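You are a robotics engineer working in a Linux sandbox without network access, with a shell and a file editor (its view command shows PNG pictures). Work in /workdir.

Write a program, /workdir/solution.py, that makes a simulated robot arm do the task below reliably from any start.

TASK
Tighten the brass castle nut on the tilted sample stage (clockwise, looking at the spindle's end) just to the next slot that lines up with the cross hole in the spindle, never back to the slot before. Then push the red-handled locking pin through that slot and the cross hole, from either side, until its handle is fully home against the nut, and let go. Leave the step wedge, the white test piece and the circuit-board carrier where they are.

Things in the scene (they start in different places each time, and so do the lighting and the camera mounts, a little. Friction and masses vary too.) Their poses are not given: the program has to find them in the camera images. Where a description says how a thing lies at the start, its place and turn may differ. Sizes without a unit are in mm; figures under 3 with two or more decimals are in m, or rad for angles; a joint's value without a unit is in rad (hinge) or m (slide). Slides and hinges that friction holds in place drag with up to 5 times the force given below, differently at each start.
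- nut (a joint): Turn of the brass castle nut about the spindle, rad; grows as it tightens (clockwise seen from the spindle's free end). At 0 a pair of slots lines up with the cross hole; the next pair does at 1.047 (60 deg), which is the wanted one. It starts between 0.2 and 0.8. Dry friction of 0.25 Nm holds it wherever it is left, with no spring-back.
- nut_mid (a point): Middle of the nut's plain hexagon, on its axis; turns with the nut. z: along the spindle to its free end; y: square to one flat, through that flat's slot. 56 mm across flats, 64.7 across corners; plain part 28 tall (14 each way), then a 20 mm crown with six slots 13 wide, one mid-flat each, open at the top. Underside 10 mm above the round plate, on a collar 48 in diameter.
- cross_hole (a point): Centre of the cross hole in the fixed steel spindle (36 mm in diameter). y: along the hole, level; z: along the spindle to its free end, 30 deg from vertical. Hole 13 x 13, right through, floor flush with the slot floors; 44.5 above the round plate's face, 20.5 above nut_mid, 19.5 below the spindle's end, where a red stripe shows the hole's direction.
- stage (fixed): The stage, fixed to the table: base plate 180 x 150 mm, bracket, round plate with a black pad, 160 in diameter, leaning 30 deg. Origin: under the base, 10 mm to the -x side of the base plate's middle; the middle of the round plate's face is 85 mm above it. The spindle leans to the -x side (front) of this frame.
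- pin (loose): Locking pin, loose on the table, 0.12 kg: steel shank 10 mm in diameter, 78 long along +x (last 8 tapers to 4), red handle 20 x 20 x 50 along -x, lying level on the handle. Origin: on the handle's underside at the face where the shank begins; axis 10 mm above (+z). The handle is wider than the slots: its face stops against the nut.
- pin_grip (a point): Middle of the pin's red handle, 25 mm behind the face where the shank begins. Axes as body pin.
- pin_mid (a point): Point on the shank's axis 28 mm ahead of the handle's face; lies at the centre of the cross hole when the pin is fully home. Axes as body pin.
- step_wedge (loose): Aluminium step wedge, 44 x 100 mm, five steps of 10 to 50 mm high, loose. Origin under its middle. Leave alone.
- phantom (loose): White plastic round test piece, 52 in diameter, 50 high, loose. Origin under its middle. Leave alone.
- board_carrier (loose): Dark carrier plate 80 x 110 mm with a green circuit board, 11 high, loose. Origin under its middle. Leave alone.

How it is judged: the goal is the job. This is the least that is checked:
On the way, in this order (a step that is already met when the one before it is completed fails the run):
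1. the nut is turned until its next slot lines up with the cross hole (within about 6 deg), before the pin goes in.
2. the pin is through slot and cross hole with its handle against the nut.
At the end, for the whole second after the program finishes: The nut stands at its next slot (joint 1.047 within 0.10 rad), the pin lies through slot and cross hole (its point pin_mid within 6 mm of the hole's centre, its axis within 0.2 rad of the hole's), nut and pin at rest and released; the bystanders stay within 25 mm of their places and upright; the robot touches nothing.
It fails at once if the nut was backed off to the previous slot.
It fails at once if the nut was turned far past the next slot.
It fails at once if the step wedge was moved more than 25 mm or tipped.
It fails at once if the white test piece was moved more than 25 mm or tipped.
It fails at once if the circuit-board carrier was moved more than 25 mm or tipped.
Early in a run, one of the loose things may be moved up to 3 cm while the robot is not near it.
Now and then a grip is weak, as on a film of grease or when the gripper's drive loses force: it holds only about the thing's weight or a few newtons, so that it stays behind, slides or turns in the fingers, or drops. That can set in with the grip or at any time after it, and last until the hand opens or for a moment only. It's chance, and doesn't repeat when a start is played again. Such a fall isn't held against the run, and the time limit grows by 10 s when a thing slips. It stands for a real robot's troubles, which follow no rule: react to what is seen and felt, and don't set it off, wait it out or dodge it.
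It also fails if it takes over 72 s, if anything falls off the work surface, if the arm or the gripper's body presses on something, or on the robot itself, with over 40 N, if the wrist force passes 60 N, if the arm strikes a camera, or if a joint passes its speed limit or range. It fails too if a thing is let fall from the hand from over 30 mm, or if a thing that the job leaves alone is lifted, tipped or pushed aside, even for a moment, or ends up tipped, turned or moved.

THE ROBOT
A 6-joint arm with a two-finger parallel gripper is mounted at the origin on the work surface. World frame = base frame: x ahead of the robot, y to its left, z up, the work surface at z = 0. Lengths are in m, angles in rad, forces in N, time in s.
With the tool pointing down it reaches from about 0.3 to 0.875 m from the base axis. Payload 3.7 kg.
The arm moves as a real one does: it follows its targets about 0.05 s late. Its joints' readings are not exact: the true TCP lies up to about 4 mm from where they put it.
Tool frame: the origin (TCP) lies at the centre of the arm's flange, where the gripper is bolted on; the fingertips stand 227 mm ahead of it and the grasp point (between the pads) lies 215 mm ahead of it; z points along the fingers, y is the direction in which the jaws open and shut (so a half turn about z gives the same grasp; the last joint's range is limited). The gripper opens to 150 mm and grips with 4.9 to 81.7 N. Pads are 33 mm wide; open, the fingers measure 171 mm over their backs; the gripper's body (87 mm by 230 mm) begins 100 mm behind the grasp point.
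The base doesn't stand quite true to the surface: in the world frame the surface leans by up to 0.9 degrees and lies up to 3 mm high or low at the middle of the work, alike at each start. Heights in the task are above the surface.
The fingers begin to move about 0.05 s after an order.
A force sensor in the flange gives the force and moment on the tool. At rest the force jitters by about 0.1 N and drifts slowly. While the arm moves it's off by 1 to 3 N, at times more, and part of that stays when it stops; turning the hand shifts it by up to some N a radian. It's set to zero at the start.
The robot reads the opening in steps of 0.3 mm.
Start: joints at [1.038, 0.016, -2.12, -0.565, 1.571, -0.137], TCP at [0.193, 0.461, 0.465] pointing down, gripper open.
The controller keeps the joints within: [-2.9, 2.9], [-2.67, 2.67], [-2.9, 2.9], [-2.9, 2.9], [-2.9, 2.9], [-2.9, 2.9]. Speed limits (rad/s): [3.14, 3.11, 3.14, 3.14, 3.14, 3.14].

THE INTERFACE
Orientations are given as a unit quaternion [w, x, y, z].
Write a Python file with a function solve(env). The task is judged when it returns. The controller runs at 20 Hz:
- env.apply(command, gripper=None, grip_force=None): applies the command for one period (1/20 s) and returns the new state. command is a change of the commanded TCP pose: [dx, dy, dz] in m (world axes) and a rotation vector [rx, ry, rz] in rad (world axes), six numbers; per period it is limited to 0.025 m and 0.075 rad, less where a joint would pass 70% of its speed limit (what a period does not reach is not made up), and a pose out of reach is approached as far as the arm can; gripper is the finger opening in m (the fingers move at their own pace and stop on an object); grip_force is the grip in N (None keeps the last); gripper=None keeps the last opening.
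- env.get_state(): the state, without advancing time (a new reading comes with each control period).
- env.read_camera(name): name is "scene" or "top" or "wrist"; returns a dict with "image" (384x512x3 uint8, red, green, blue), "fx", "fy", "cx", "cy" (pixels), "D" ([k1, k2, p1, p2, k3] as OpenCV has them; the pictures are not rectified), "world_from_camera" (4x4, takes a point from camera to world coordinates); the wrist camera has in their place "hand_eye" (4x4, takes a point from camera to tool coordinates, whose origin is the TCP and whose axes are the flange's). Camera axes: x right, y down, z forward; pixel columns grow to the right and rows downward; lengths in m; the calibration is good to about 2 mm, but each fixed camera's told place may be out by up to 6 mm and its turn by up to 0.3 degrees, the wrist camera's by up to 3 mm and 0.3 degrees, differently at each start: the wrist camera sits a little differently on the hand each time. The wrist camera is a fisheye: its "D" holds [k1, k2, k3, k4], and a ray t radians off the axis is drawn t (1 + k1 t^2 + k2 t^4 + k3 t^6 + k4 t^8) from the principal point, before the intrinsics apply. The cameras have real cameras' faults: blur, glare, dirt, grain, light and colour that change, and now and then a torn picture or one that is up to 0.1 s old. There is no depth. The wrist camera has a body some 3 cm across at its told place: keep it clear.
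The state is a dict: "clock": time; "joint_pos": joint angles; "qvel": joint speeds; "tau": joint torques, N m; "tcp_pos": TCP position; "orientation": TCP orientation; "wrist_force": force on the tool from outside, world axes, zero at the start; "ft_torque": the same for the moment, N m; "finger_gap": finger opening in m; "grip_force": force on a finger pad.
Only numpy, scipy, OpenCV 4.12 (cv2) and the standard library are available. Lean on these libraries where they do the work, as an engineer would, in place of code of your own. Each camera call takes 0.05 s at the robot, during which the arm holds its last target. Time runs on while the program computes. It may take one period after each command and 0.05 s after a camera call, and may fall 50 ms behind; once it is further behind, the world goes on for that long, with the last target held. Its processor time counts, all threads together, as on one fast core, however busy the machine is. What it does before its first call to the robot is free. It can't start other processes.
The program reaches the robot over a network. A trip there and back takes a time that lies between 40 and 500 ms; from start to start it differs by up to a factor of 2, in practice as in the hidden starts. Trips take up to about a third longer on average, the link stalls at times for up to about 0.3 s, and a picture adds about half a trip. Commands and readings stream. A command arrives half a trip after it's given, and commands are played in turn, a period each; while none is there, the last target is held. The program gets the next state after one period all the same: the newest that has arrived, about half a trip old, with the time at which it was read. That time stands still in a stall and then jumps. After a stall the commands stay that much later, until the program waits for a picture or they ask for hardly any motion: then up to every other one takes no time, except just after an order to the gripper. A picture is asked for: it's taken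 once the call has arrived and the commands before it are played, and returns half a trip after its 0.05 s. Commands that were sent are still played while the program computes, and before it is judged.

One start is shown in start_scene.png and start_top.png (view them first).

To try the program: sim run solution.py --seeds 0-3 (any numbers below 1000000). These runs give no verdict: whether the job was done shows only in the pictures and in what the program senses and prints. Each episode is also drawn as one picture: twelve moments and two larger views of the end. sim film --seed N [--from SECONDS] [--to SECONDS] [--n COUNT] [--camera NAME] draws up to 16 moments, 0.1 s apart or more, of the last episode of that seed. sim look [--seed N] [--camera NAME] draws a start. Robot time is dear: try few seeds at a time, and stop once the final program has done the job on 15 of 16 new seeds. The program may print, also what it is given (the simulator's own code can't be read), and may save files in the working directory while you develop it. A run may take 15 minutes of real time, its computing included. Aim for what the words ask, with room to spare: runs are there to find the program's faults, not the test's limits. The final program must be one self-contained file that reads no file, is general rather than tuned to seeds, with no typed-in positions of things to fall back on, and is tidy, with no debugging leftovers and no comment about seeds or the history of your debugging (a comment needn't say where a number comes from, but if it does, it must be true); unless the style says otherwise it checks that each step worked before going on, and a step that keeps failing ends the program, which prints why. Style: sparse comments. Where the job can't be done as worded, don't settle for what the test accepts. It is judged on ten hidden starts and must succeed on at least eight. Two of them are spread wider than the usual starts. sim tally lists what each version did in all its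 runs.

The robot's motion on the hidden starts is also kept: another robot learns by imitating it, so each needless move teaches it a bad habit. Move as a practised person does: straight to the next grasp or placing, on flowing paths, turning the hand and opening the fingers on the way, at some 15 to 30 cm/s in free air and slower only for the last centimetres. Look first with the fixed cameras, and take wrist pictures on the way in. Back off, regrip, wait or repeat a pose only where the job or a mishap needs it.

View /workdir/start_scene.png

View /workdir/start_top.png

```bash
cd /workdir; ls -la; sim --help; nproc; python3 -c "import numpy, scipy, cv2; print(numpy.__version__, scipy.__version__, cv2.__version__)"; pip list 2>/dev/null
```

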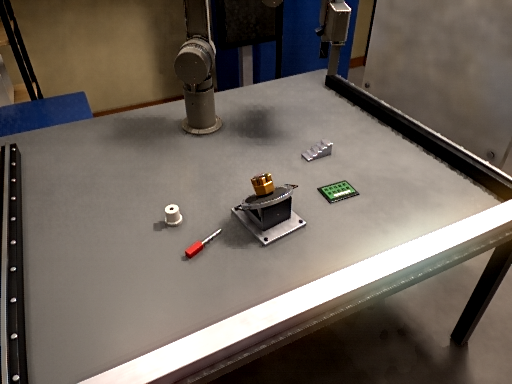

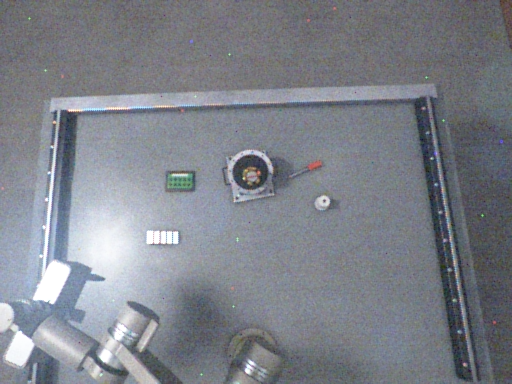

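```text
total 584
drwxr-xr-x  3 agent agent   4096 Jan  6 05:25 .
drwxr-xr-x 23 root  root    4096 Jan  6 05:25 ..
drwxr-xr-x  2 agent agent   4096 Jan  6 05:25 pics
-rw-r--r--  1 agent agent 248195 Jan  1  1970 start_scene.png
-rw-r--r--  1 agent agent 332463 Jan  1  1970 start_top.png
usage: sim [-h] {run,look,film,tally} ...

positional arguments:
  {run,look,film,tally}

options:
  -h, --help            show this help message and exit
4
2.3.5 1.16.1 4.12.0
```

```bash
cd /workdir; for c in run look film tally; do sim $c --help; done; ls pics; sim look --seed 1 --camera wrist; sim look --seed 2; ls pics
```

```text
usage: sim run [-h] [--seeds SEEDS] [--film] program

positional arguments:
  program

options:
  -h, --help     show this help message and exit
  --seeds SEEDS
  --film
usage: sim look [-h] [--seed SEED] [--camera CAMERA]

options:
  -h, --help       show this help message and exit
  --seed SEED
  --camera CAMERA
usage: sim film [-h] [--seed SEED] [--from START] [--to STOP] [--n N]
                [--camera CAMERA]

options:
  -h, --help       show this help message and exit
  --seed SEED
  --from START
  --to STOP
  --n N
  --camera CAMERA
usage: sim tally [-h] [program]

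positional arguments:
  program

options:
  -h, --help  show this help message and exit
picture: /workdir/pics/look_1.png
picture: /workdir/pics/look_2.png
look_1.png
look_2.png
```

View /workdir/pics/look_1.png

View /workdir/pics/look_2.png

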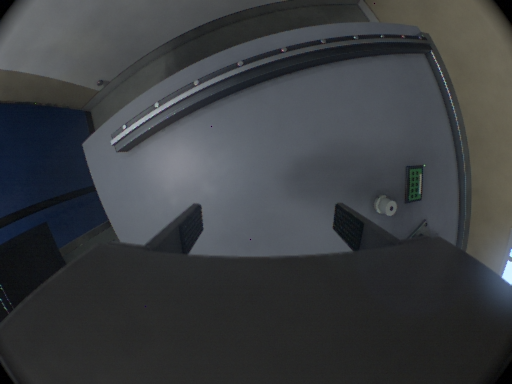

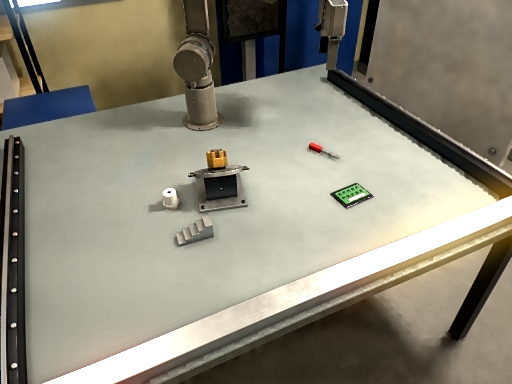

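```bash
cd /workdir; mkdir -p data; cat > probe0.py <<'E'
import numpy as np, pickle, time, os
def solve(env):
    s=env.get_state()
    out={'s':s}
    for n in ['top','scene','wrist','top','scene']:
        c=env.read_camera(n); out.setdefault(n,[]).append(c)
        print(n, env.get_state()['clock'])
    k=len(os.listdir('/workdir/data'))
    pickle.dump(out,open('/workdir/data/p0_%d.pkl'%k,'wb'))
    if k==0:
        np.set_printoptions(precision=4,suppress=True)
        print(s)
        for n in ['top','scene','wrist']:
            print(n,{k:v for k,v in out[n][0].items() if k!='image'})
E
sim run probe0.py --seeds 0; ls data
```

```text
seed 0: ran (2.06 s)
  peaks (forces smoothed over 0.04 s; joint_speed as a share of its limit): {'wrist_N': 0.02, 'joint_speed': 0.0}
  printed:
    top 0.1167
    scene 0.2583
    wrist 0.4417
    top 0.5833
    scene 0.7333
    {'clock': 0.0, 'joint_pos': array([ 1.0382,  0.0162, -2.1196, -0.5643,  1.5708, -0.1368]), 'qvel': array([ 0.0016, -0.0033, -0.002 ,  0.    , -0.0022, -0.0003]), 'tau': array([  0.0221, -20.7839,  18.3123,  -4.7824,   0.0038,   0.004 ]), 'tcp_pos': array([0.1928, 0.4613, 0.4652]), 'orientation': array([ 0.0002,  0.8323,  0.5543, -0.0003]), 'wrist_force': array([0., 0., 0.]), 'ft_torque': array([-0.    , -0.0006,  0.0004]), 'grip_force': 0.0, 'finger_gap': 0.15006}
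    top {'fx': 344.504, 'fy': 344.44800000000004, 'cx': 251.3, 'cy': 195.57999999999998, 'D': array([-0.0498,  0.0519, -0.0003,  0.0008, -0.0152]), 'world_from_camera': array([[-0.0244, -0.9752,  0.2198,  0.2794],
           [-0.9997,  0.0217, -0.0145, -0.0051],
           [ 0.0094, -0.2201, -0.9754,  1.2137],
           [ 0.    ,  0.    ,  0.    ,  1.    ]])}
    scene {'fx': 388.0, 'fy': 388.0, 'cx': 248.3, 'cy': 175.1, 'D': array([ 0.16, -0.22,  0.  ,  0.  ,  0.  ]), 'world_from_camera': array([[ 0.4134,  0.5618, -0.7165,  1.3829],
           [ 0.9105, -0.2613,  0.3205, -0.3924],
           [-0.0072, -0.7849, -0.6196,  0.8429],
           [ 0.    ,  0.    ,  0.    ,  1.    ]])}
    wrist {'fx': 198.0032, 'fy': 198.0832, 'cx': 255.12560000000002, 'cy': 194.24560000000002, 'D': array([-0.0203, -0.0004, -0.0003, -0.0003]), 'hand_eye': array([[-0.0007, -0.9756, -0.2196,  0.0717],
           [ 1.    , -0.0007, -0.    , -0.0176],
           [-0.0001, -0.2196,  0.9756,  0.0198],
           [ 0.    ,  0.    ,  0.    ,  1.    ]])}
1 run
p0_0.pkl
```

```bash
cd /workdir; sim run probe0.py --seeds 1-11 | grep -E "seed|top" | head -40; cat > mont.py <<'E'
import pickle,cv2,numpy as np
for n in ['top','scene']:
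    ims=[pickle.load(open(f'data/p0_{k}.pkl','rb'))[n][0]['image'] for k in range(12)]
    ims=[cv2.resize(i[80:290,110:400] if n=='top' else i[100:310,110:400],None,fx=1.7,fy=1.7,interpolation=cv2.INTER_CUBIC) for i in ims]
    cv2.imwrite(f'pics/m_{n}.png',np.vstack([np.hstack(ims[i:i+4]) for i in range(0,12,4)])[...,::-1])
E
python3 mont.py
```

View /workdir/pics/m_top.png

View /workdir/pics/m_scene.png

```text
seed 1: ran (2.01 s)
    top 0.1167
    top 0.5417
seed 2: ran (1.87 s)
    top 0.0917
    top 0.425
seed 3: ran (1.87 s)
    top 0.1
    top 0.4417
seed 4: ran (2.09 s)
    top 0.1167
    top 0.6083
seed 5: ran (1.9 s)
    top 0.0917
    top 0.45
seed 6: ran (1.96 s)
    top 0.1083
    top 0.5
seed 7: ran (1.93 s)
    top 0.1
    top 0.4833
seed 8: ran (1.89 s)
    top 0.0917
    top 0.4417
seed 9: ran (1.97 s)
    top 0.1083
    top 0.5083
seed 10: ran (1.95 s)
    top 0.1
    top 0.4917
seed 11: ran (1.92 s)
    top 0.1
    top 0.475
```

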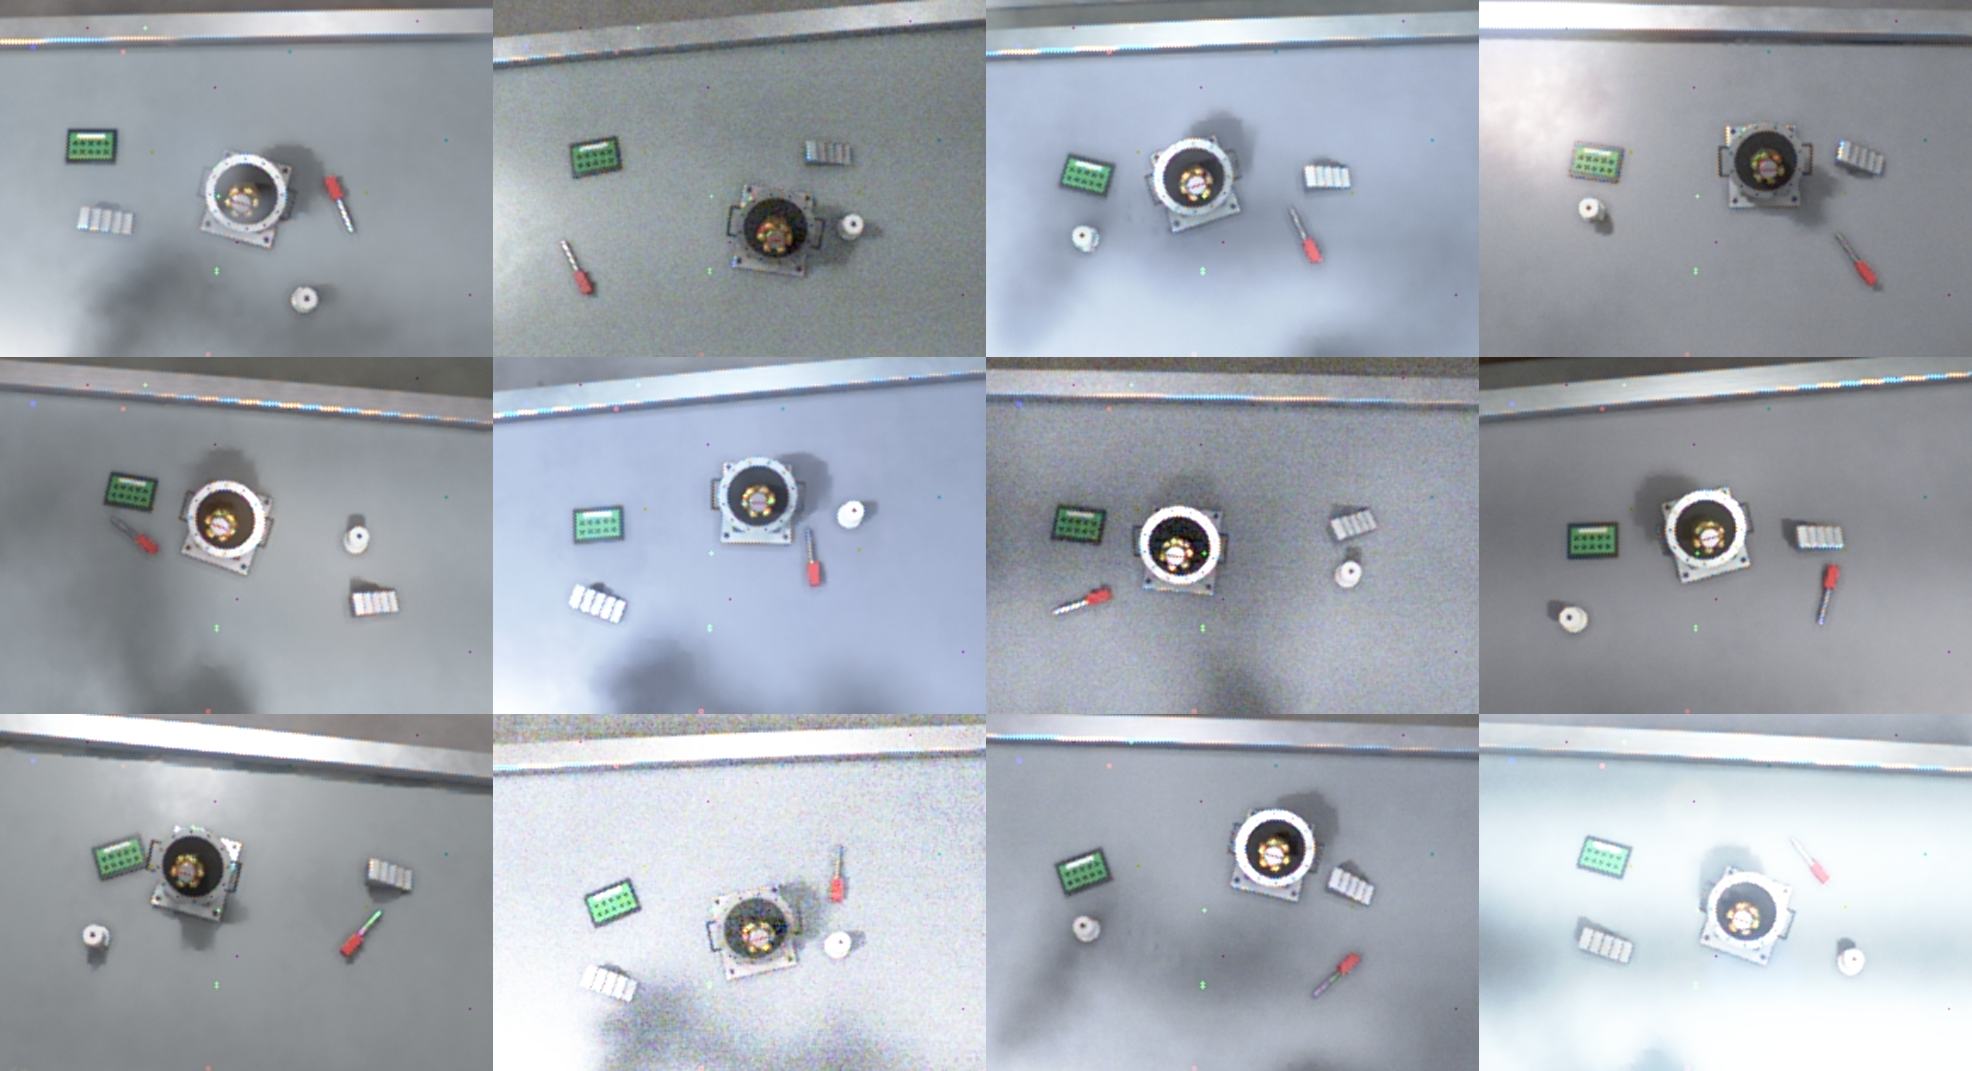

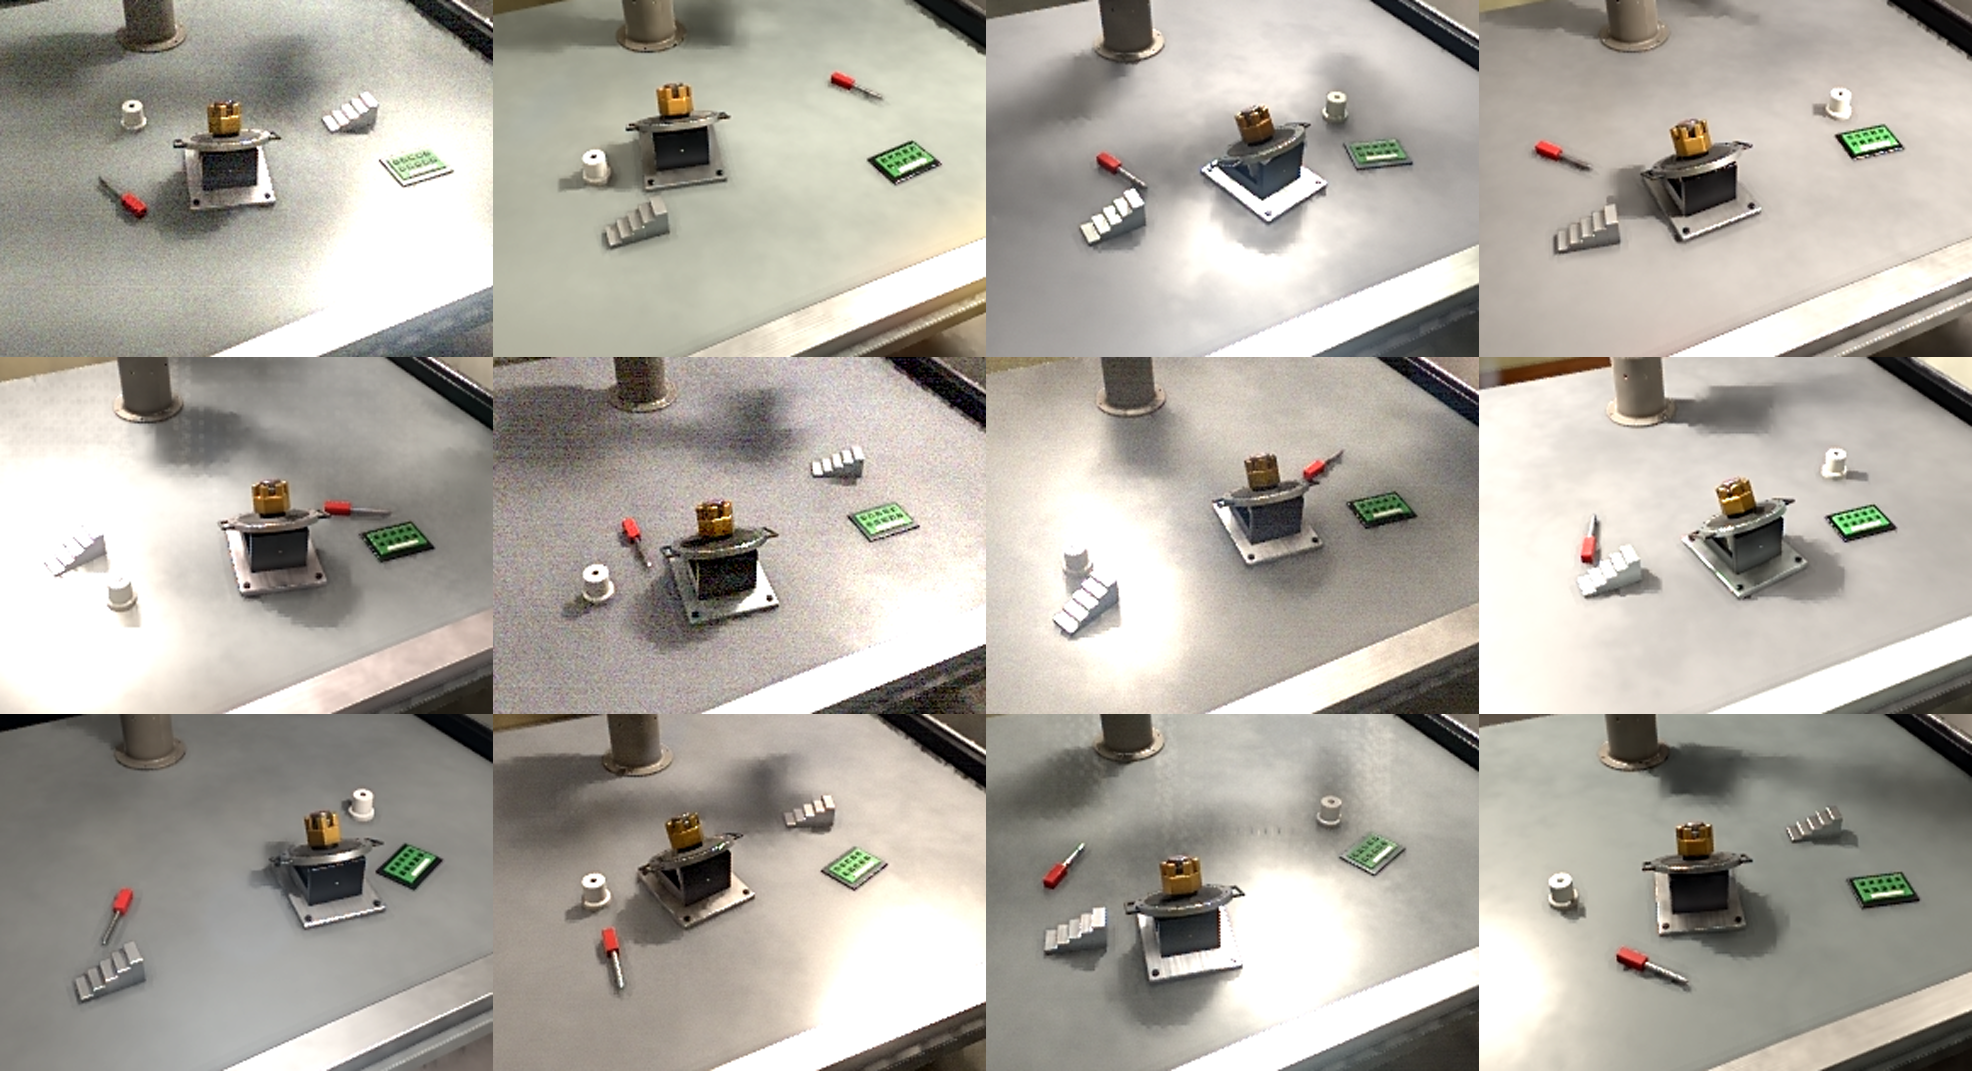

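```bash
cd /workdir; cat > lib0.py <<'E'
import numpy as np, cv2
from scipy.spatial.transform import Rotation as Rot
def quat(q): return Rot.from_quat(q,scalar_first=True).as_matrix()
def rv(v): return Rot.from_rotvec(v).as_matrix()
def Rz(a): return rv([0,0,a])
def Ry(a): return rv([0,a,0])
class Cam:
    def __init__(s,c,state=None):
        s.img=c['image']; s.K=np.array([[c['fx'],0,c['cx']],[0,c['fy'],c['cy']],[0,0,1.]]); s.D=np.array(c['D'],float)
        s.fish='hand_eye' in c
        if s.fish:
            T=np.eye(4); T[:3,:3]=quat(state['orientation']); T[:3,3]=state['tcp_pos']; s.T=T@c['hand_eye']; s.tool=T
        else: s.T=np.array(c['world_from_camera'])
    def proj(s,P):
        P=np.asarray(P,float); p=(P.reshape(-1,3)-s.T[:3,3])@s.T[:3,:3]
        if s.fish: u=cv2.fisheye.projectPoints(p[None],np.zeros(3),np.zeros(3),s.K,s.D)[0]
        else: u=cv2.projectPoints(p,np.zeros(3),np.zeros(3),s.K,s.D)[0]
        return u.reshape(P.shape[:-1]+(2,))
    def hit(s,uv,z):
        uv=np.asarray(uv,float).reshape(-1,1,2)
        n=(cv2.fisheye.undistortPoints if s.fish else cv2.undistortPoints)(uv,s.K,s.D).reshape(-1,2)
        d=np.c_[n,np.ones(len(n))]@s.T[:3,:3].T
        return s.T[:3,3]+d*((z-s.T[2,3])/d[:,2])[:,None]
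def blobs(cam,kind,z):
    im=cv2.GaussianBlur(cam.img,(0,0),1).astype(np.float32); r,g,b=im[...,0],im[...,1],im[...,2]
    m=((g-b>20)&(r-g>15)&(r-b>0.4*r)) if kind=='brass' else ((r-g>0.3*r)&(r-g>35)&(g-b<20))
    n,l,st,c=cv2.connectedComponentsWithStats(m.astype(np.uint8))
    out=[]
    for i in range(1,n):
        p=cam.hit(c[i],z)[0]
        if .3<p[0]<.85 and abs(p[1])<.45: out.append((st[i,4],p))
    return sorted(out,key=lambda a:-a[0])
E
cat > t.py <<'E'
from lib0 import *
import pickle
np.set_printoptions(precision=3,suppress=True)
for k in range(12):
    d=pickle.load(open(f'data/p0_{k}.pkl','rb'))
    print(k,blobs(Cam(d['scene'][0]),'brass',.113)[:1],blobs(Cam(d['top'][0]),'red',.012)[:1],blobs(Cam(d['scene'][0]),'red',.012)[:1], d['wrist'][0]['hand_eye'][:3,3], d['top'][0]['world_from_camera'][:3,3])
E
python3 t.py
cat lib0.py > probe1.py; cat >> probe1.py <<'E'
import pickle,os
def solve(env):
    log=[];pics=[]
    s=env.get_state(); cur=[s['tcp_pos'].copy(),quat(s['orientation'])]
    def step(p,R,g=None):
        s=env.apply(np.r_[p-cur[0],Rot.from_matrix(R@cur[1].T).as_rotvec()],gripper=g); cur[:]=[p,R]; log.append((s,p,R)); return s
    def move(p,R,g=None):
        p0,R0=cur; w=Rot.from_matrix(R@R0.T).as_rotvec()
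        n=int(max(np.linalg.norm(p-p0)/.2,np.linalg.norm(w)/.7,.5)*20)
        for i in range(1,n+1):
            u=i/n;u=u*u*(3-2*u); step(p0+(p-p0)*u,rv(w*u)@R0,g)
        for i in range(5): step(p,R)
    def pic(n='wrist'):
        c=env.read_camera(n); pics.append((n,c,env.get_state()))
    pic('top');pic('scene')
    nut=blobs(Cam(pics[1][1]),'brass',.113)[0][1]; pin=blobs(Cam(pics[0][1]),'red',.012)[0][1]
    D=np.diag([1.,-1,-1]); R=Ry(-np.pi/6)@D
    for h,g in ((.14,.15),(.08,.1),(.045,.08)):
        move(nut-R[:,2]*(.215+h),R,g); pic()
    R2=R@Rz(1.57); move(nut-R[:,2]*(.215+.05),R2,.02); pic()
    R2=Rz(-1.57)@D; move(nut+[0,.11,.215+.06],R2,.02); pic()
    move(pin+[0,0,.215+.16],D,.05); pic()
    move(pin+[0,0,.215+.07],D,.05); pic(); pic('top'); pic('scene')
    k=len([f for f in os.listdir('/workdir/data') if f.startswith('p1')])
    pickle.dump((log,pics),open('/workdir/data/p1_%d.pkl'%k,'wb'))
E
sim run probe1.py --seeds 2-3
```

```text
0 [(np.int32(312), array([ 0.504, -0.022,  0.113]))] [(np.int32(99), array([ 0.565, -0.219,  0.012]))] [(np.int32(144), array([ 0.543, -0.216,  0.012]))] [ 0.072 -0.018  0.02 ] [ 0.279 -0.005  1.214]
1 [(np.int32(320), array([ 0.44 , -0.088,  0.113]))] [(np.int32(73), array([0.403, 0.307, 0.012]))] [(np.int32(96), array([0.399, 0.309, 0.012]))] [ 0.072 -0.018  0.02 ] [0.273 0.023 1.24 ]
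2 [(np.int32(197), array([0.566, 0.049, 0.113]))] [(np.int32(82), array([ 0.425, -0.181,  0.012]))] [(np.int32(108), array([ 0.429, -0.19 ,  0.012]))] [ 0.072 -0.018  0.02 ] [0.262 0.006 1.235]
3 [(np.int32(358), array([ 0.577, -0.085,  0.113]))] [(np.int32(102), array([ 0.374, -0.305,  0.012]))] [(np.int32(143), array([ 0.371, -0.301,  0.012]))] [ 0.072 -0.018  0.02 ] [0.286 0.006 1.241]
4 [(np.int32(328), array([0.582, 0.044, 0.113]))] [(np.int32(84), array([0.554, 0.201, 0.012]))] [(np.int32(135), array([0.548, 0.207, 0.012]))] [ 0.072 -0.018  0.02 ] [ 0.263 -0.007  1.238]
5 [(np.int32(344), array([ 0.622, -0.079,  0.113]))] [(np.int32(77), array([ 0.483, -0.185,  0.012]))] [(np.int32(120), array([ 0.476, -0.186,  0.012]))] [ 0.072 -0.018  0.02 ] [0.272 0.017 1.226]
6 [(np.int32(178), array([0.541, 0.074, 0.113]))] [(np.int32(102), array([0.455, 0.242, 0.012]))] [(np.int32(102), array([0.46 , 0.241, 0.012]))] [ 0.072 -0.018  0.02 ] [ 0.299 -0.009  1.228]
7 [(np.int32(295), array([ 0.584, -0.007,  0.113]))] [(np.int32(102), array([ 0.477, -0.261,  0.012]))] [(np.int32(114), array([ 0.487, -0.258,  0.012]))] [ 0.072 -0.018  0.02 ] [0.294 0.014 1.23 ]
8 [(np.int32(288), array([0.596, 0.12 , 0.113]))] [(np.int32(100), array([ 0.5  , -0.237,  0.012]))] [(np.int32(148), array([ 0.489, -0.228,  0.012]))] [ 0.072 -0.018  0.02 ] [ 0.259 -0.004  1.219]
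9 [(np.int32(322), array([ 0.476, -0.057,  0.113]))] [(np.int32(71), array([ 0.597, -0.242,  0.012]))] [(np.int32(141), array([ 0.581, -0.238,  0.012]))] [ 0.072 -0.018  0.02 ] [0.272 0.005 1.239]
10 [(np.int32(381), array([ 0.632, -0.112,  0.113]))] [(np.int32(77), array([ 0.421, -0.286,  0.012]))] [(np.int32(137), array([ 0.418, -0.279,  0.012]))] [ 0.072 -0.018  0.02 ] [ 0.299 -0.004  1.245]
11 [(np.int32(312), array([ 0.517, -0.052,  0.113]))] [] [(np.int32(162), array([ 0.641, -0.216,  0.012]))] [ 0.072 -0.018  0.02 ] [ 0.269 -0.002  1.245]
seed 2: ran (13.84 s)
  peaks (forces smoothed over 0.04 s; joint_speed as a share of its limit): {'wrist_N': 5.51, 'joint_speed': 0.7}
seed 3: stopped at 8.05 s: the force at the wrist passed 60 N (8.05 s)
  peaks (forces smoothed over 0.04 s; joint_speed as a share of its limit): {'wrist_N': 60.19, 'joint_speed': 0.41}
seed 2 drawn, picture: /workdir/pics/film_14_2.png
seed 3 drawn, picture: /workdir/pics/film_14_3.png
2 run
```

```bash
cd /workdir; cat > t.py <<'E'
from lib0 import *
import pickle
log,pics=pickle.load(open('data/p1_0.pkl','rb'))
ims=[c['image'] for n,c,s in pics if n=='wrist']
ims=[cv2.resize(i[70:290,130:390],None,fx=2.4,fy=2.4,interpolation=cv2.INTER_CUBIC) for i in ims]
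ims+= [ims[0]*0]*(9-len(ims))
cv2.imwrite('pics/a.png',np.vstack([np.hstack(ims[i:i+3]) for i in range(0,9,3)])[...,::-1])
E
python3 t.py
```

View /workdir/pics/a.png

View /workdir/pics/film_14_3.png

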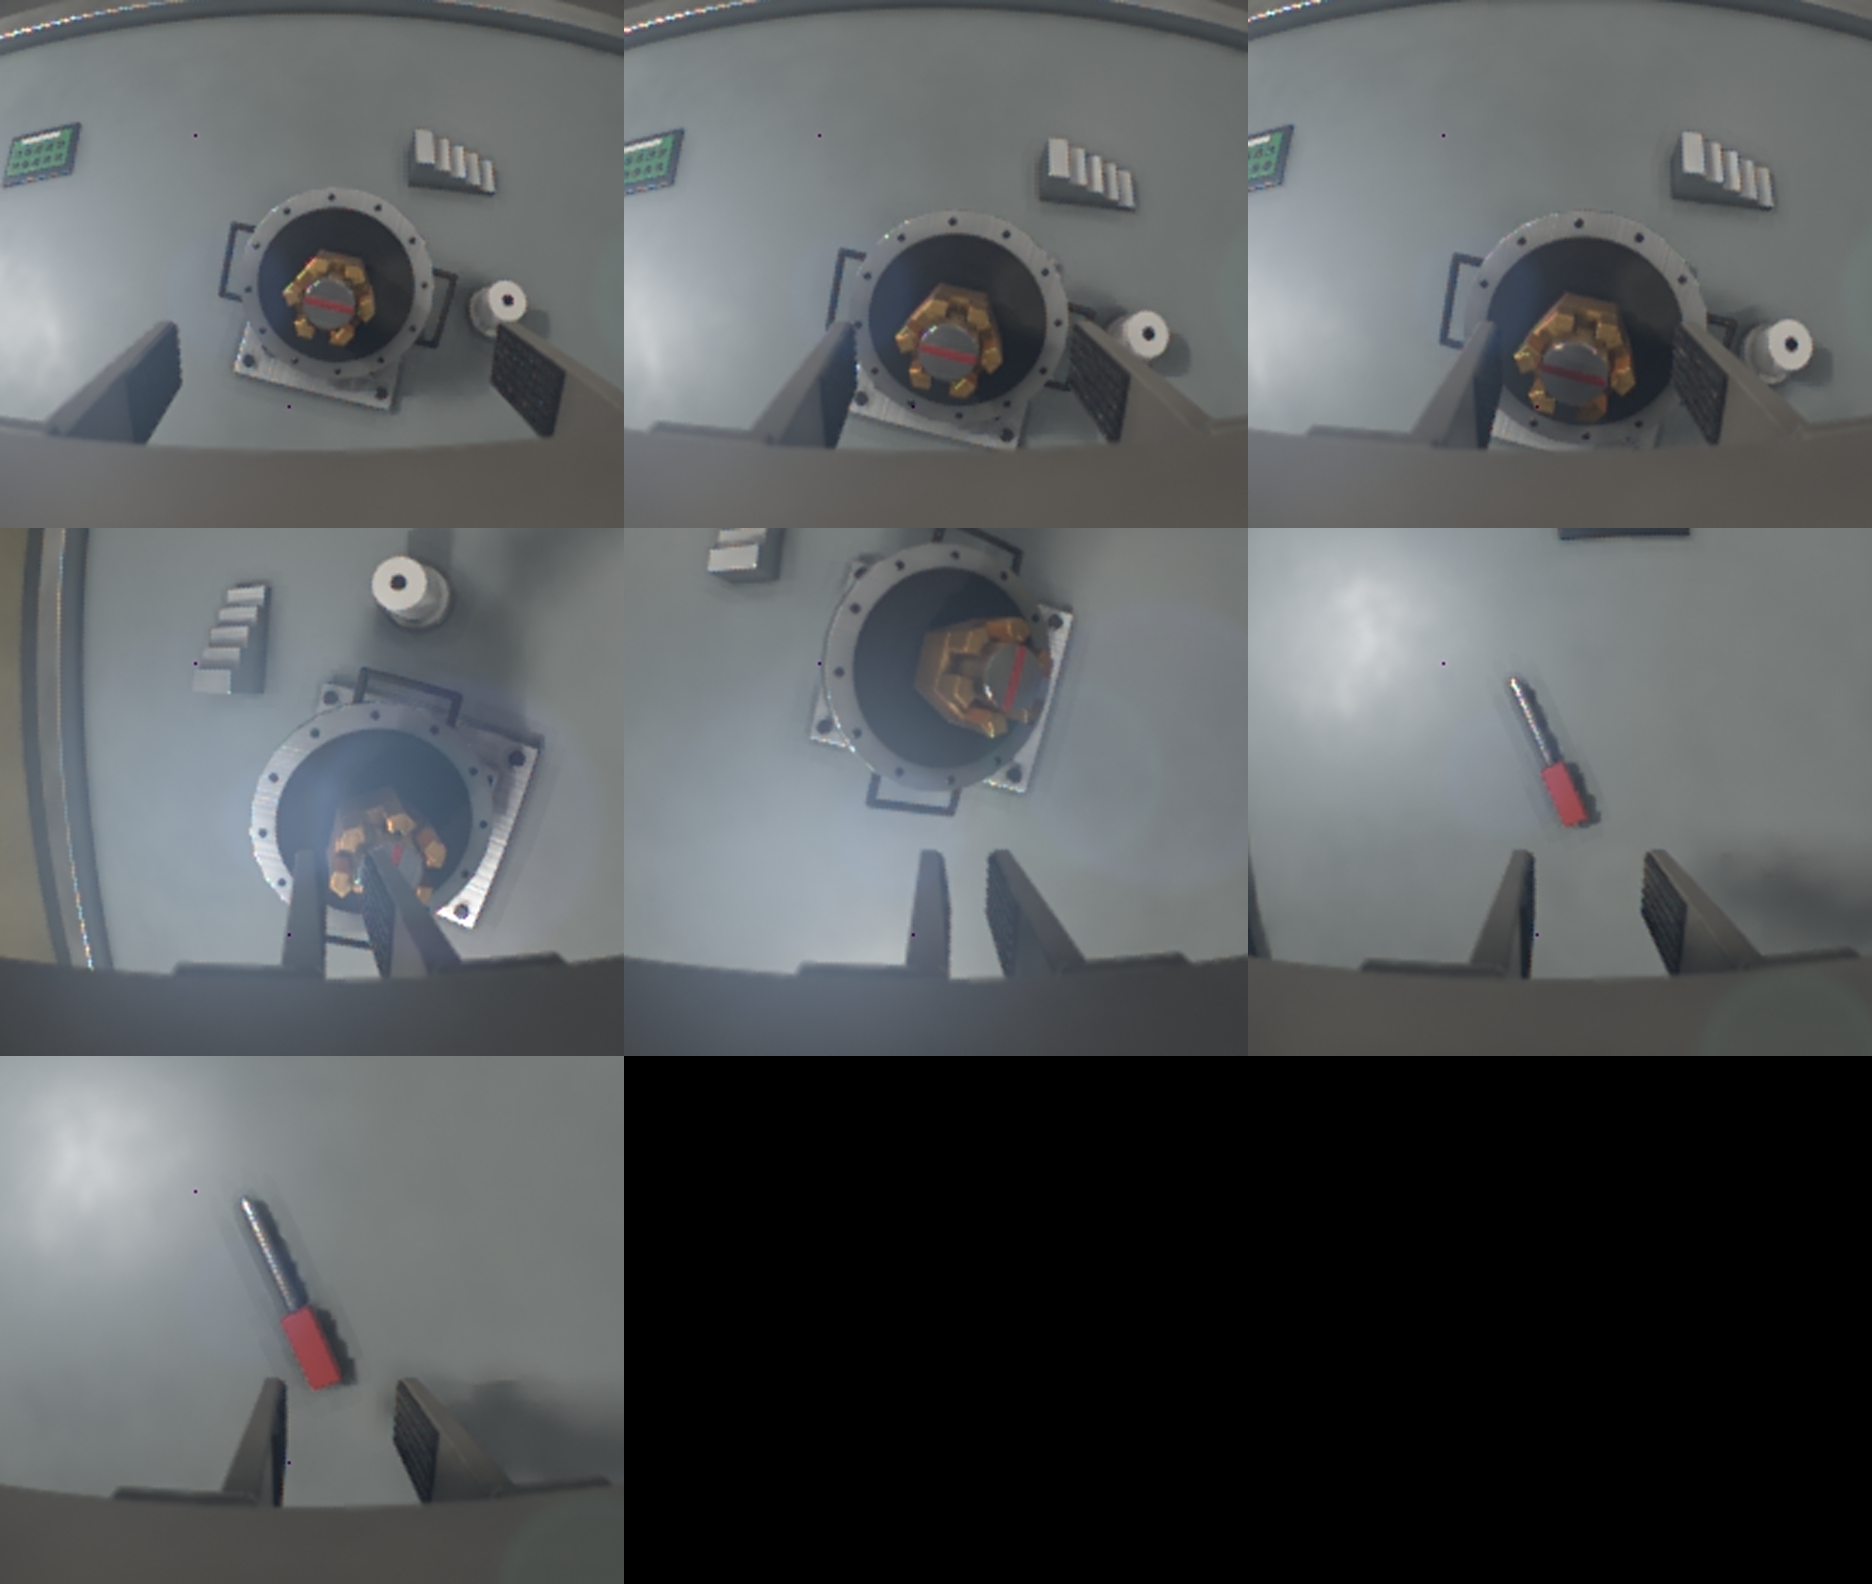

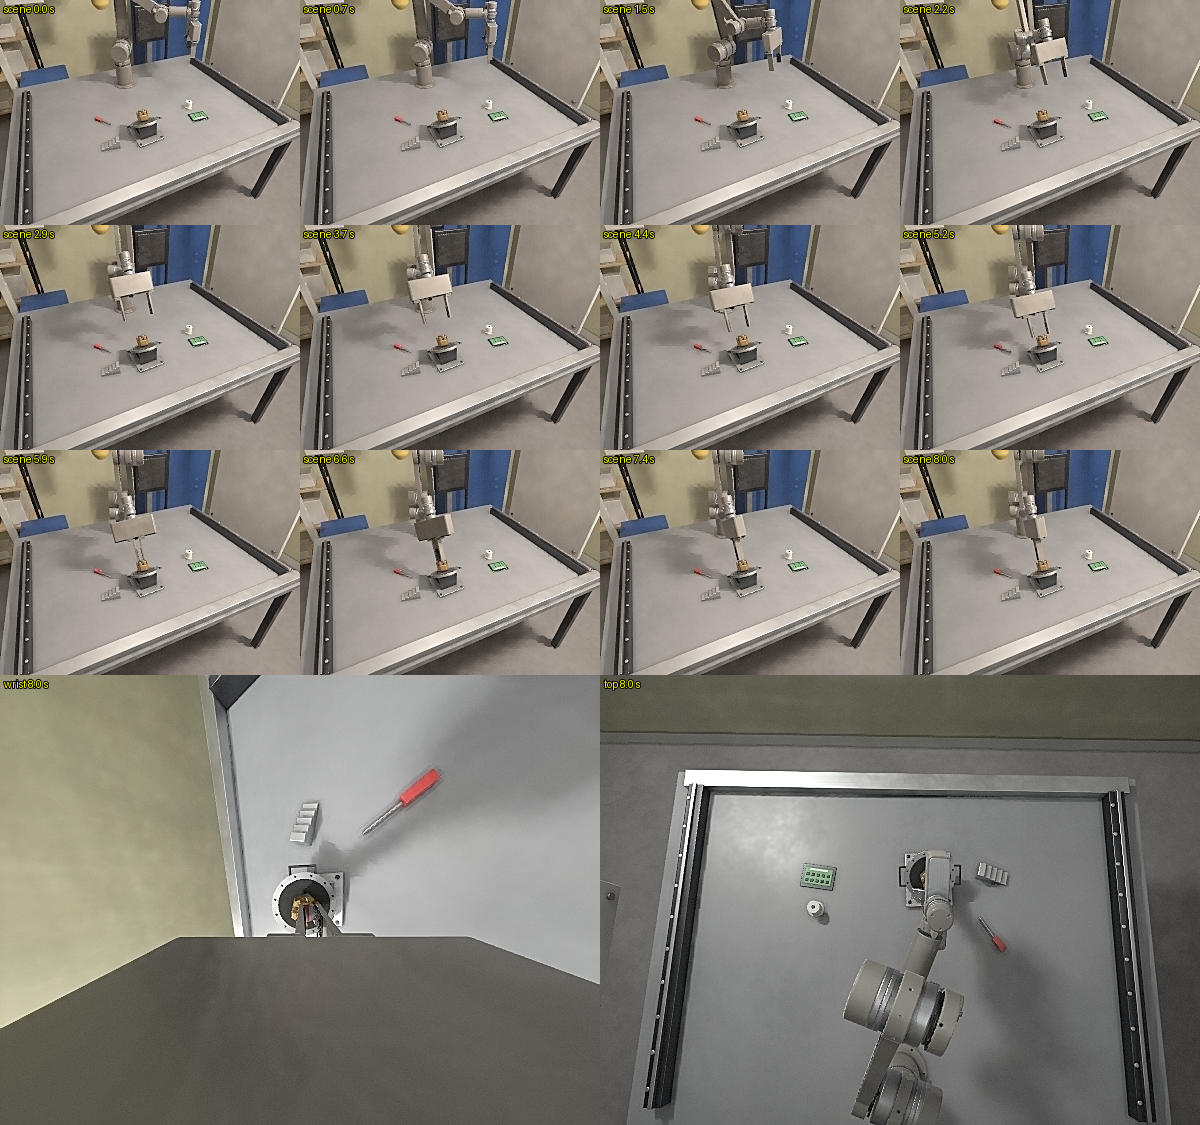

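```bash
cd /workdir; cat > t.py <<'E'
from lib0 import *
import pickle
from scipy.optimize import least_squares
np.set_printoptions(precision=4,suppress=True,linewidth=170)
log,pics=pickle.load(open('data/p1_0.pkl','rb'))
for s,p,R in log[::5]:
    print('%.3f'%s['clock'],s['joint_pos'],(s['tcp_pos']-p)*1000,Rot.from_matrix(quat(s['orientation'])@R.T).as_rotvec().round(3),s['wrist_force'].round(1),'%.4f'%s['finger_gap'])
Q=np.array([s['joint_pos'] for s,_,_ in log]);P=np.array([s['tcp_pos'] for s,_,_ in log]);RR=np.array([quat(s['orientation']) for s,_,_ in log])
import itertools
D=np.diag([1.,-1,-1])
def chain(q,sg):
    R1=Rz(q[0]);R2=R1@Ry(sg[0]*q[1]);R3=R2@Ry(sg[1]*q[2]);R4=R3@Ry(sg[2]*q[3]);return R1,R2,R3,R4
for sg in itertools.product([1,-1],repeat=3):
    print(sg,np.std([np.dot(sg,q[1:4]) - np.arctan2(*(Rz(-q[0])@R[:,2])[[0,2]]*[1,-1])*-1 for q,R in zip(Q,RR)]),np.dot(sg,Q[0,1:4]))
E
python3 t.py
```

```text
0.258 [ 1.0382  0.016  -2.1196 -0.5643  1.5708 -0.1368] [-0.0852  0.4961  0.1512] [-0.     0.     0.001] [ 0.  -0.2 -0.2] 0.1501
0.500 [ 1.0284  0.0009 -2.1428 -0.5816  1.5671 -0.1291] [-1.3718  9.9522  1.3912] [-0.004  0.007  0.02 ] [-0.4 -0.   0.2] 0.1501
0.758 [ 0.9843 -0.0585 -2.2341 -0.6431  1.5528 -0.1039] [-2.0956 15.2616  1.4957] [-0.008  0.012  0.032] [-0.2 -0.   0.1] 0.1501
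1.008 [ 0.9076 -0.1467 -2.3618 -0.7293  1.5334 -0.0771] [-2.8455 20.2207  1.8516] [-0.011  0.017  0.043] [-0.4  0.   0.8] 0.1501
1.250 [ 0.7924 -0.252  -2.5029 -0.8242  1.5162 -0.0667] [-3.7221 25.813   2.2628] [-0.014  0.021  0.055] [-0.4 -0.6 -0.5] 0.1501
1.500 [ 0.6175 -0.3681 -2.6472 -0.9257  1.5118 -0.0938] [-4.143  27.6569  2.4288] [-0.016  0.022  0.058] [-0.2 -1.4 -0.8] 0.1501
1.750 [ 0.3751 -0.4662 -2.7727 -1.0328  1.5406 -0.176 ] [-4.3808 27.7283  2.5776] [-0.015  0.021  0.058] [-1.1 -2.4 -0.7] 0.1501
2.000 [ 0.0784 -0.5023 -2.8676 -1.1618  1.6118 -0.303 ] [-4.3783 25.9121  2.7662] [-0.015  0.018  0.054] [-2.7  0.2 -0.4] 0.1501
2.250 [-0.2147 -0.4777 -2.8955 -1.2563  1.7065 -0.4301] [-0.7787 21.4724 10.4471] [-0.014  0.015  0.044] [-3.1 -1.6  0.2] 0.1501
2.500 [-0.4372 -0.3955 -2.8955 -1.3544  1.7888 -0.5128] [ 1.6614 14.7702 16.0102] [-0.012  0.015  0.033] [-2.  -1.6 -0.4] 0.1501
2.758 [-0.5732 -0.2774 -2.8955 -1.4788  1.8427 -0.5487] [ 3.52    5.8211 15.4435] [-0.006  0.011  0.015] [-1.9  0.1 -1.4] 0.1501
3.008 [-0.6221 -0.2211 -2.8955 -1.5337  1.8637 -0.5579] [ 4.3363 -1.6869 13.1238] [0.002 0.008 0.001] [-2.2 -1.8 -0.7] 0.1501
3.375 [-0.6219 -0.2197 -2.8955 -1.5351  1.8648 -0.5585] [ 3.6697 -1.6792 14.5024] [0.002 0.008 0.002] [-1.7 -1.7  0.1] 0.1501
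3.617 [-0.5963 -0.0655 -2.8955 -1.7033  1.8536 -0.5364] [ 0.3788 -4.3265 39.5861] [-0.003  0.002  0.004] [-3.1 -2.3  0.9] 0.1223
3.875 [-0.5549  0.2428 -2.8955 -1.9911  1.836  -0.5013] [17.6351 -8.6042 26.2558] [0.012 0.028 0.007] [-1.5 -1.5 -0.8] 0.1000
4.242 [-0.5537  0.2389 -2.8956 -2.0019  1.8347 -0.4995] [16.4145 -7.7762 30.609 ] [0.004 0.017 0.006] [-2.3 -1.6  0. ] 0.1000
4.492 [-0.5443  0.3393 -2.8956 -2.1123  1.8295 -0.4883] [12.1019 -8.5608 41.0154] [0.    0.01  0.003] [-2.9 -0.2  0.5] 0.0811
4.742 [-0.5262  0.5178 -2.8956 -2.2765  1.8221 -0.4719] [16.8137 -8.5707 28.3371] [0.01  0.026 0.004] [-1.2 -1.2 -0.6] 0.0799
5.108 [-0.5246  0.5202 -2.8955 -2.2835  1.8217 -0.4711] [16.876  -8.0216 29.0256] [0.006 0.022 0.007] [-1.8 -1.6 -0.5] 0.0799
5.367 [-0.5244  0.5212 -2.8956 -2.2835  1.8221 -0.4281] [17.1038 -7.9905 28.4672] [-0.01   0.023  0.037] [-2.9 -0.7 -0.2] 0.0506
5.617 [-0.5244  0.5211 -2.8955 -2.2821  1.8262 -0.2905] [17.4963 -7.8238 27.8251] [-0.02   0.022  0.063] [-2.6 -1.6 -0.1] 0.0207
5.867 [-0.525   0.5189 -2.8956 -2.2813  1.8323 -0.0828] [17.7779 -7.6687 27.7943] [-0.025  0.018  0.082] [-3.1 -2.7 -0.6] 0.0201
6.117 [-0.5266  0.5186 -2.8955 -2.2827  1.839   0.1677] [18.0892 -7.841  27.5755] [-0.025  0.013  0.091] [-3.5 -1.3 -0.8] 0.0201
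6.367 [-0.5281  0.5198 -2.8956 -2.2914  1.8452  0.4336] [18.2139 -7.9155 28.3799] [-0.024  0.003  0.091] [-3.8  0.3 -1.5] 0.0201
6.617 [-0.5294  0.5251 -2.8956 -2.3034  1.8497  0.6874] [18.484  -8.0886 28.5502] [-0.019 -0.004  0.083] [-4.2 -0.7 -2.1] 0.0201
6.867 [-0.5302  0.5299 -2.8956 -2.314   1.8522  0.9013] [18.6995 -8.2069 28.7083] [-0.01  -0.01   0.065] [-3.6  0.7 -0.6] 0.0201
7.108 [-0.5306  0.5328 -2.8956 -2.3205  1.8531  1.0436] [18.8191 -8.2571 28.8122] [ 0.002 -0.013  0.042] [-4.   0.5 -1.1] 0.0201
7.367 [-0.5313  0.5344 -2.8956 -2.3231  1.8537  1.0973] [18.7916 -8.4823 28.8026] [ 0.019 -0.014  0.014] [-4.5  1.3 -1.4] 0.0201
7.733 [-0.5316  0.5328 -2.8956 -2.3179  1.8531  1.0988] [ 13.7901 -12.8701  26.4633] [ 0.021 -0.031  0.012] [-4.   0.5 -0.6] 0.0201
7.983 [-0.4246  0.2945 -2.8168 -1.8958  1.763   1.1813] [ -8.3425 -24.59    14.478 ] [ 0.034 -0.07   0.004] [-4.1  0.1  0.3] 0.0201
8.233 [-0.2737  0.0776 -2.6289 -1.346   1.6617  1.3064] [-18.9415 -33.9171   9.9425] [ 0.031 -0.117  0.001] [-4.5  0.2 -0.2] 0.0201
8.483 [-0.163   0.0125 -2.4309 -0.9365  1.6111  1.4073] [ -3.7394 -22.5366  15.6867] [ 0.029 -0.069  0.001] [-2.1  0.3  0.5] 0.0201
8.725 [-0.1545  0.0122 -2.4082 -0.8983  1.607   1.4166] [  1.1532 -19.8122  17.3295] [ 0.028 -0.054 -0.   ] [-3.5  0.1 -1.5] 0.0201
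9.100 [-0.1466  0.0122 -2.3983 -0.8961  1.6068  1.4013] [  5.1515 -26.9276  21.2074] [ 0.028 -0.061 -0.033] [-3.6  0.1  0.1] 0.0406
9.350 [-0.0961  0.0059 -2.3999 -0.8909  1.6114  1.3283] [  6.4266 -31.4111  22.2492] [ 0.037 -0.058 -0.06 ] [-2.7  0.3  1.1] 0.0500
9.592 [-0.0183  0.0013 -2.401  -0.8818  1.6174  1.2164] [  6.7585 -36.1495  21.9791] [ 0.048 -0.049 -0.086] [-3.1 -1.3 -0.3] 0.0500
9.850 [ 0.0566  0.0014 -2.3954 -0.8719  1.6221  1.1086] [  8.0792 -49.6849  22.3939] [ 0.057 -0.039 -0.159] [-2.8 -2.6 -0.8] 0.0500
10.100 [ 0.1657  0.0135 -2.3747 -0.8556  1.629   0.9546] [  8.0615 -50.0844  22.804 ] [ 0.066 -0.023 -0.162] [-2.4 -2.1 -0.4] 0.0500
10.350 [ 0.2722  0.0377 -2.341  -0.8364  1.6342  0.7975] [  7.738  -47.5382  22.7927] [ 0.069 -0.005 -0.149] [-2.7 -1.8 -0.7] 0.0500
10.600 [ 0.3636  0.0678 -2.2998 -0.8157  1.6375  0.6529] [  7.0516 -41.9752  22.7589] [ 0.069  0.01  -0.118] [-2.5 -1.6 -0.3] 0.0500
10.850 [ 0.4305  0.0955 -2.2614 -0.7972  1.6392  0.5388] [  5.9737 -33.3541  22.7028] [ 0.066  0.021 -0.071] [-2.4 -2.1 -0.1] 0.0500
11.100 [ 0.4654  0.1124 -2.2379 -0.786   1.6399  0.4757] [  4.6762 -22.0994  22.5592] [ 0.065  0.025 -0.01 ] [-2.  -1.2  0.1] 0.0500
11.475 [ 0.4688  0.1144 -2.2353 -0.7847  1.64    0.4688] [  4.5323 -20.2857  24.9353] [0.064 0.026 0.   ] [-2.  -2.   0.2] 0.0500
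11.733 [ 0.4688  0.1921 -2.288  -0.9234  1.6402  0.4688] [  4.9364 -20.0597  49.3216] [0.068 0.019 0.   ] [-1.5 -0.1  0.8] 0.0500
11.983 [ 0.4688  0.352  -2.3574 -1.1342  1.6402  0.4688] [  4.2108 -20.4328  20.3028] [ 0.06   0.035 -0.   ] [-2.4 -0.9 -1.1] 0.0500
(1, 1, 1) 0.5546154846664026 -2.6679400565622684
(1, 1, -1) 0.8346707360616871 -1.5393791410881372
(1, -1, 1) 2.6021253050433636e-16 1.5713485882286984
(1, -1, -1) 1.2640428226020457 2.6999095037028296
(-1, 1, 1) 0.9396669722667108 -2.6999095037028296
(-1, 1, -1) 0.38519130710021454 -1.5713485882286984
(-1, -1, 1) 0.6343135865974554 1.5393791410881372
(-1, -1, -1) 0.9362047884969128 2.6679400565622684
```

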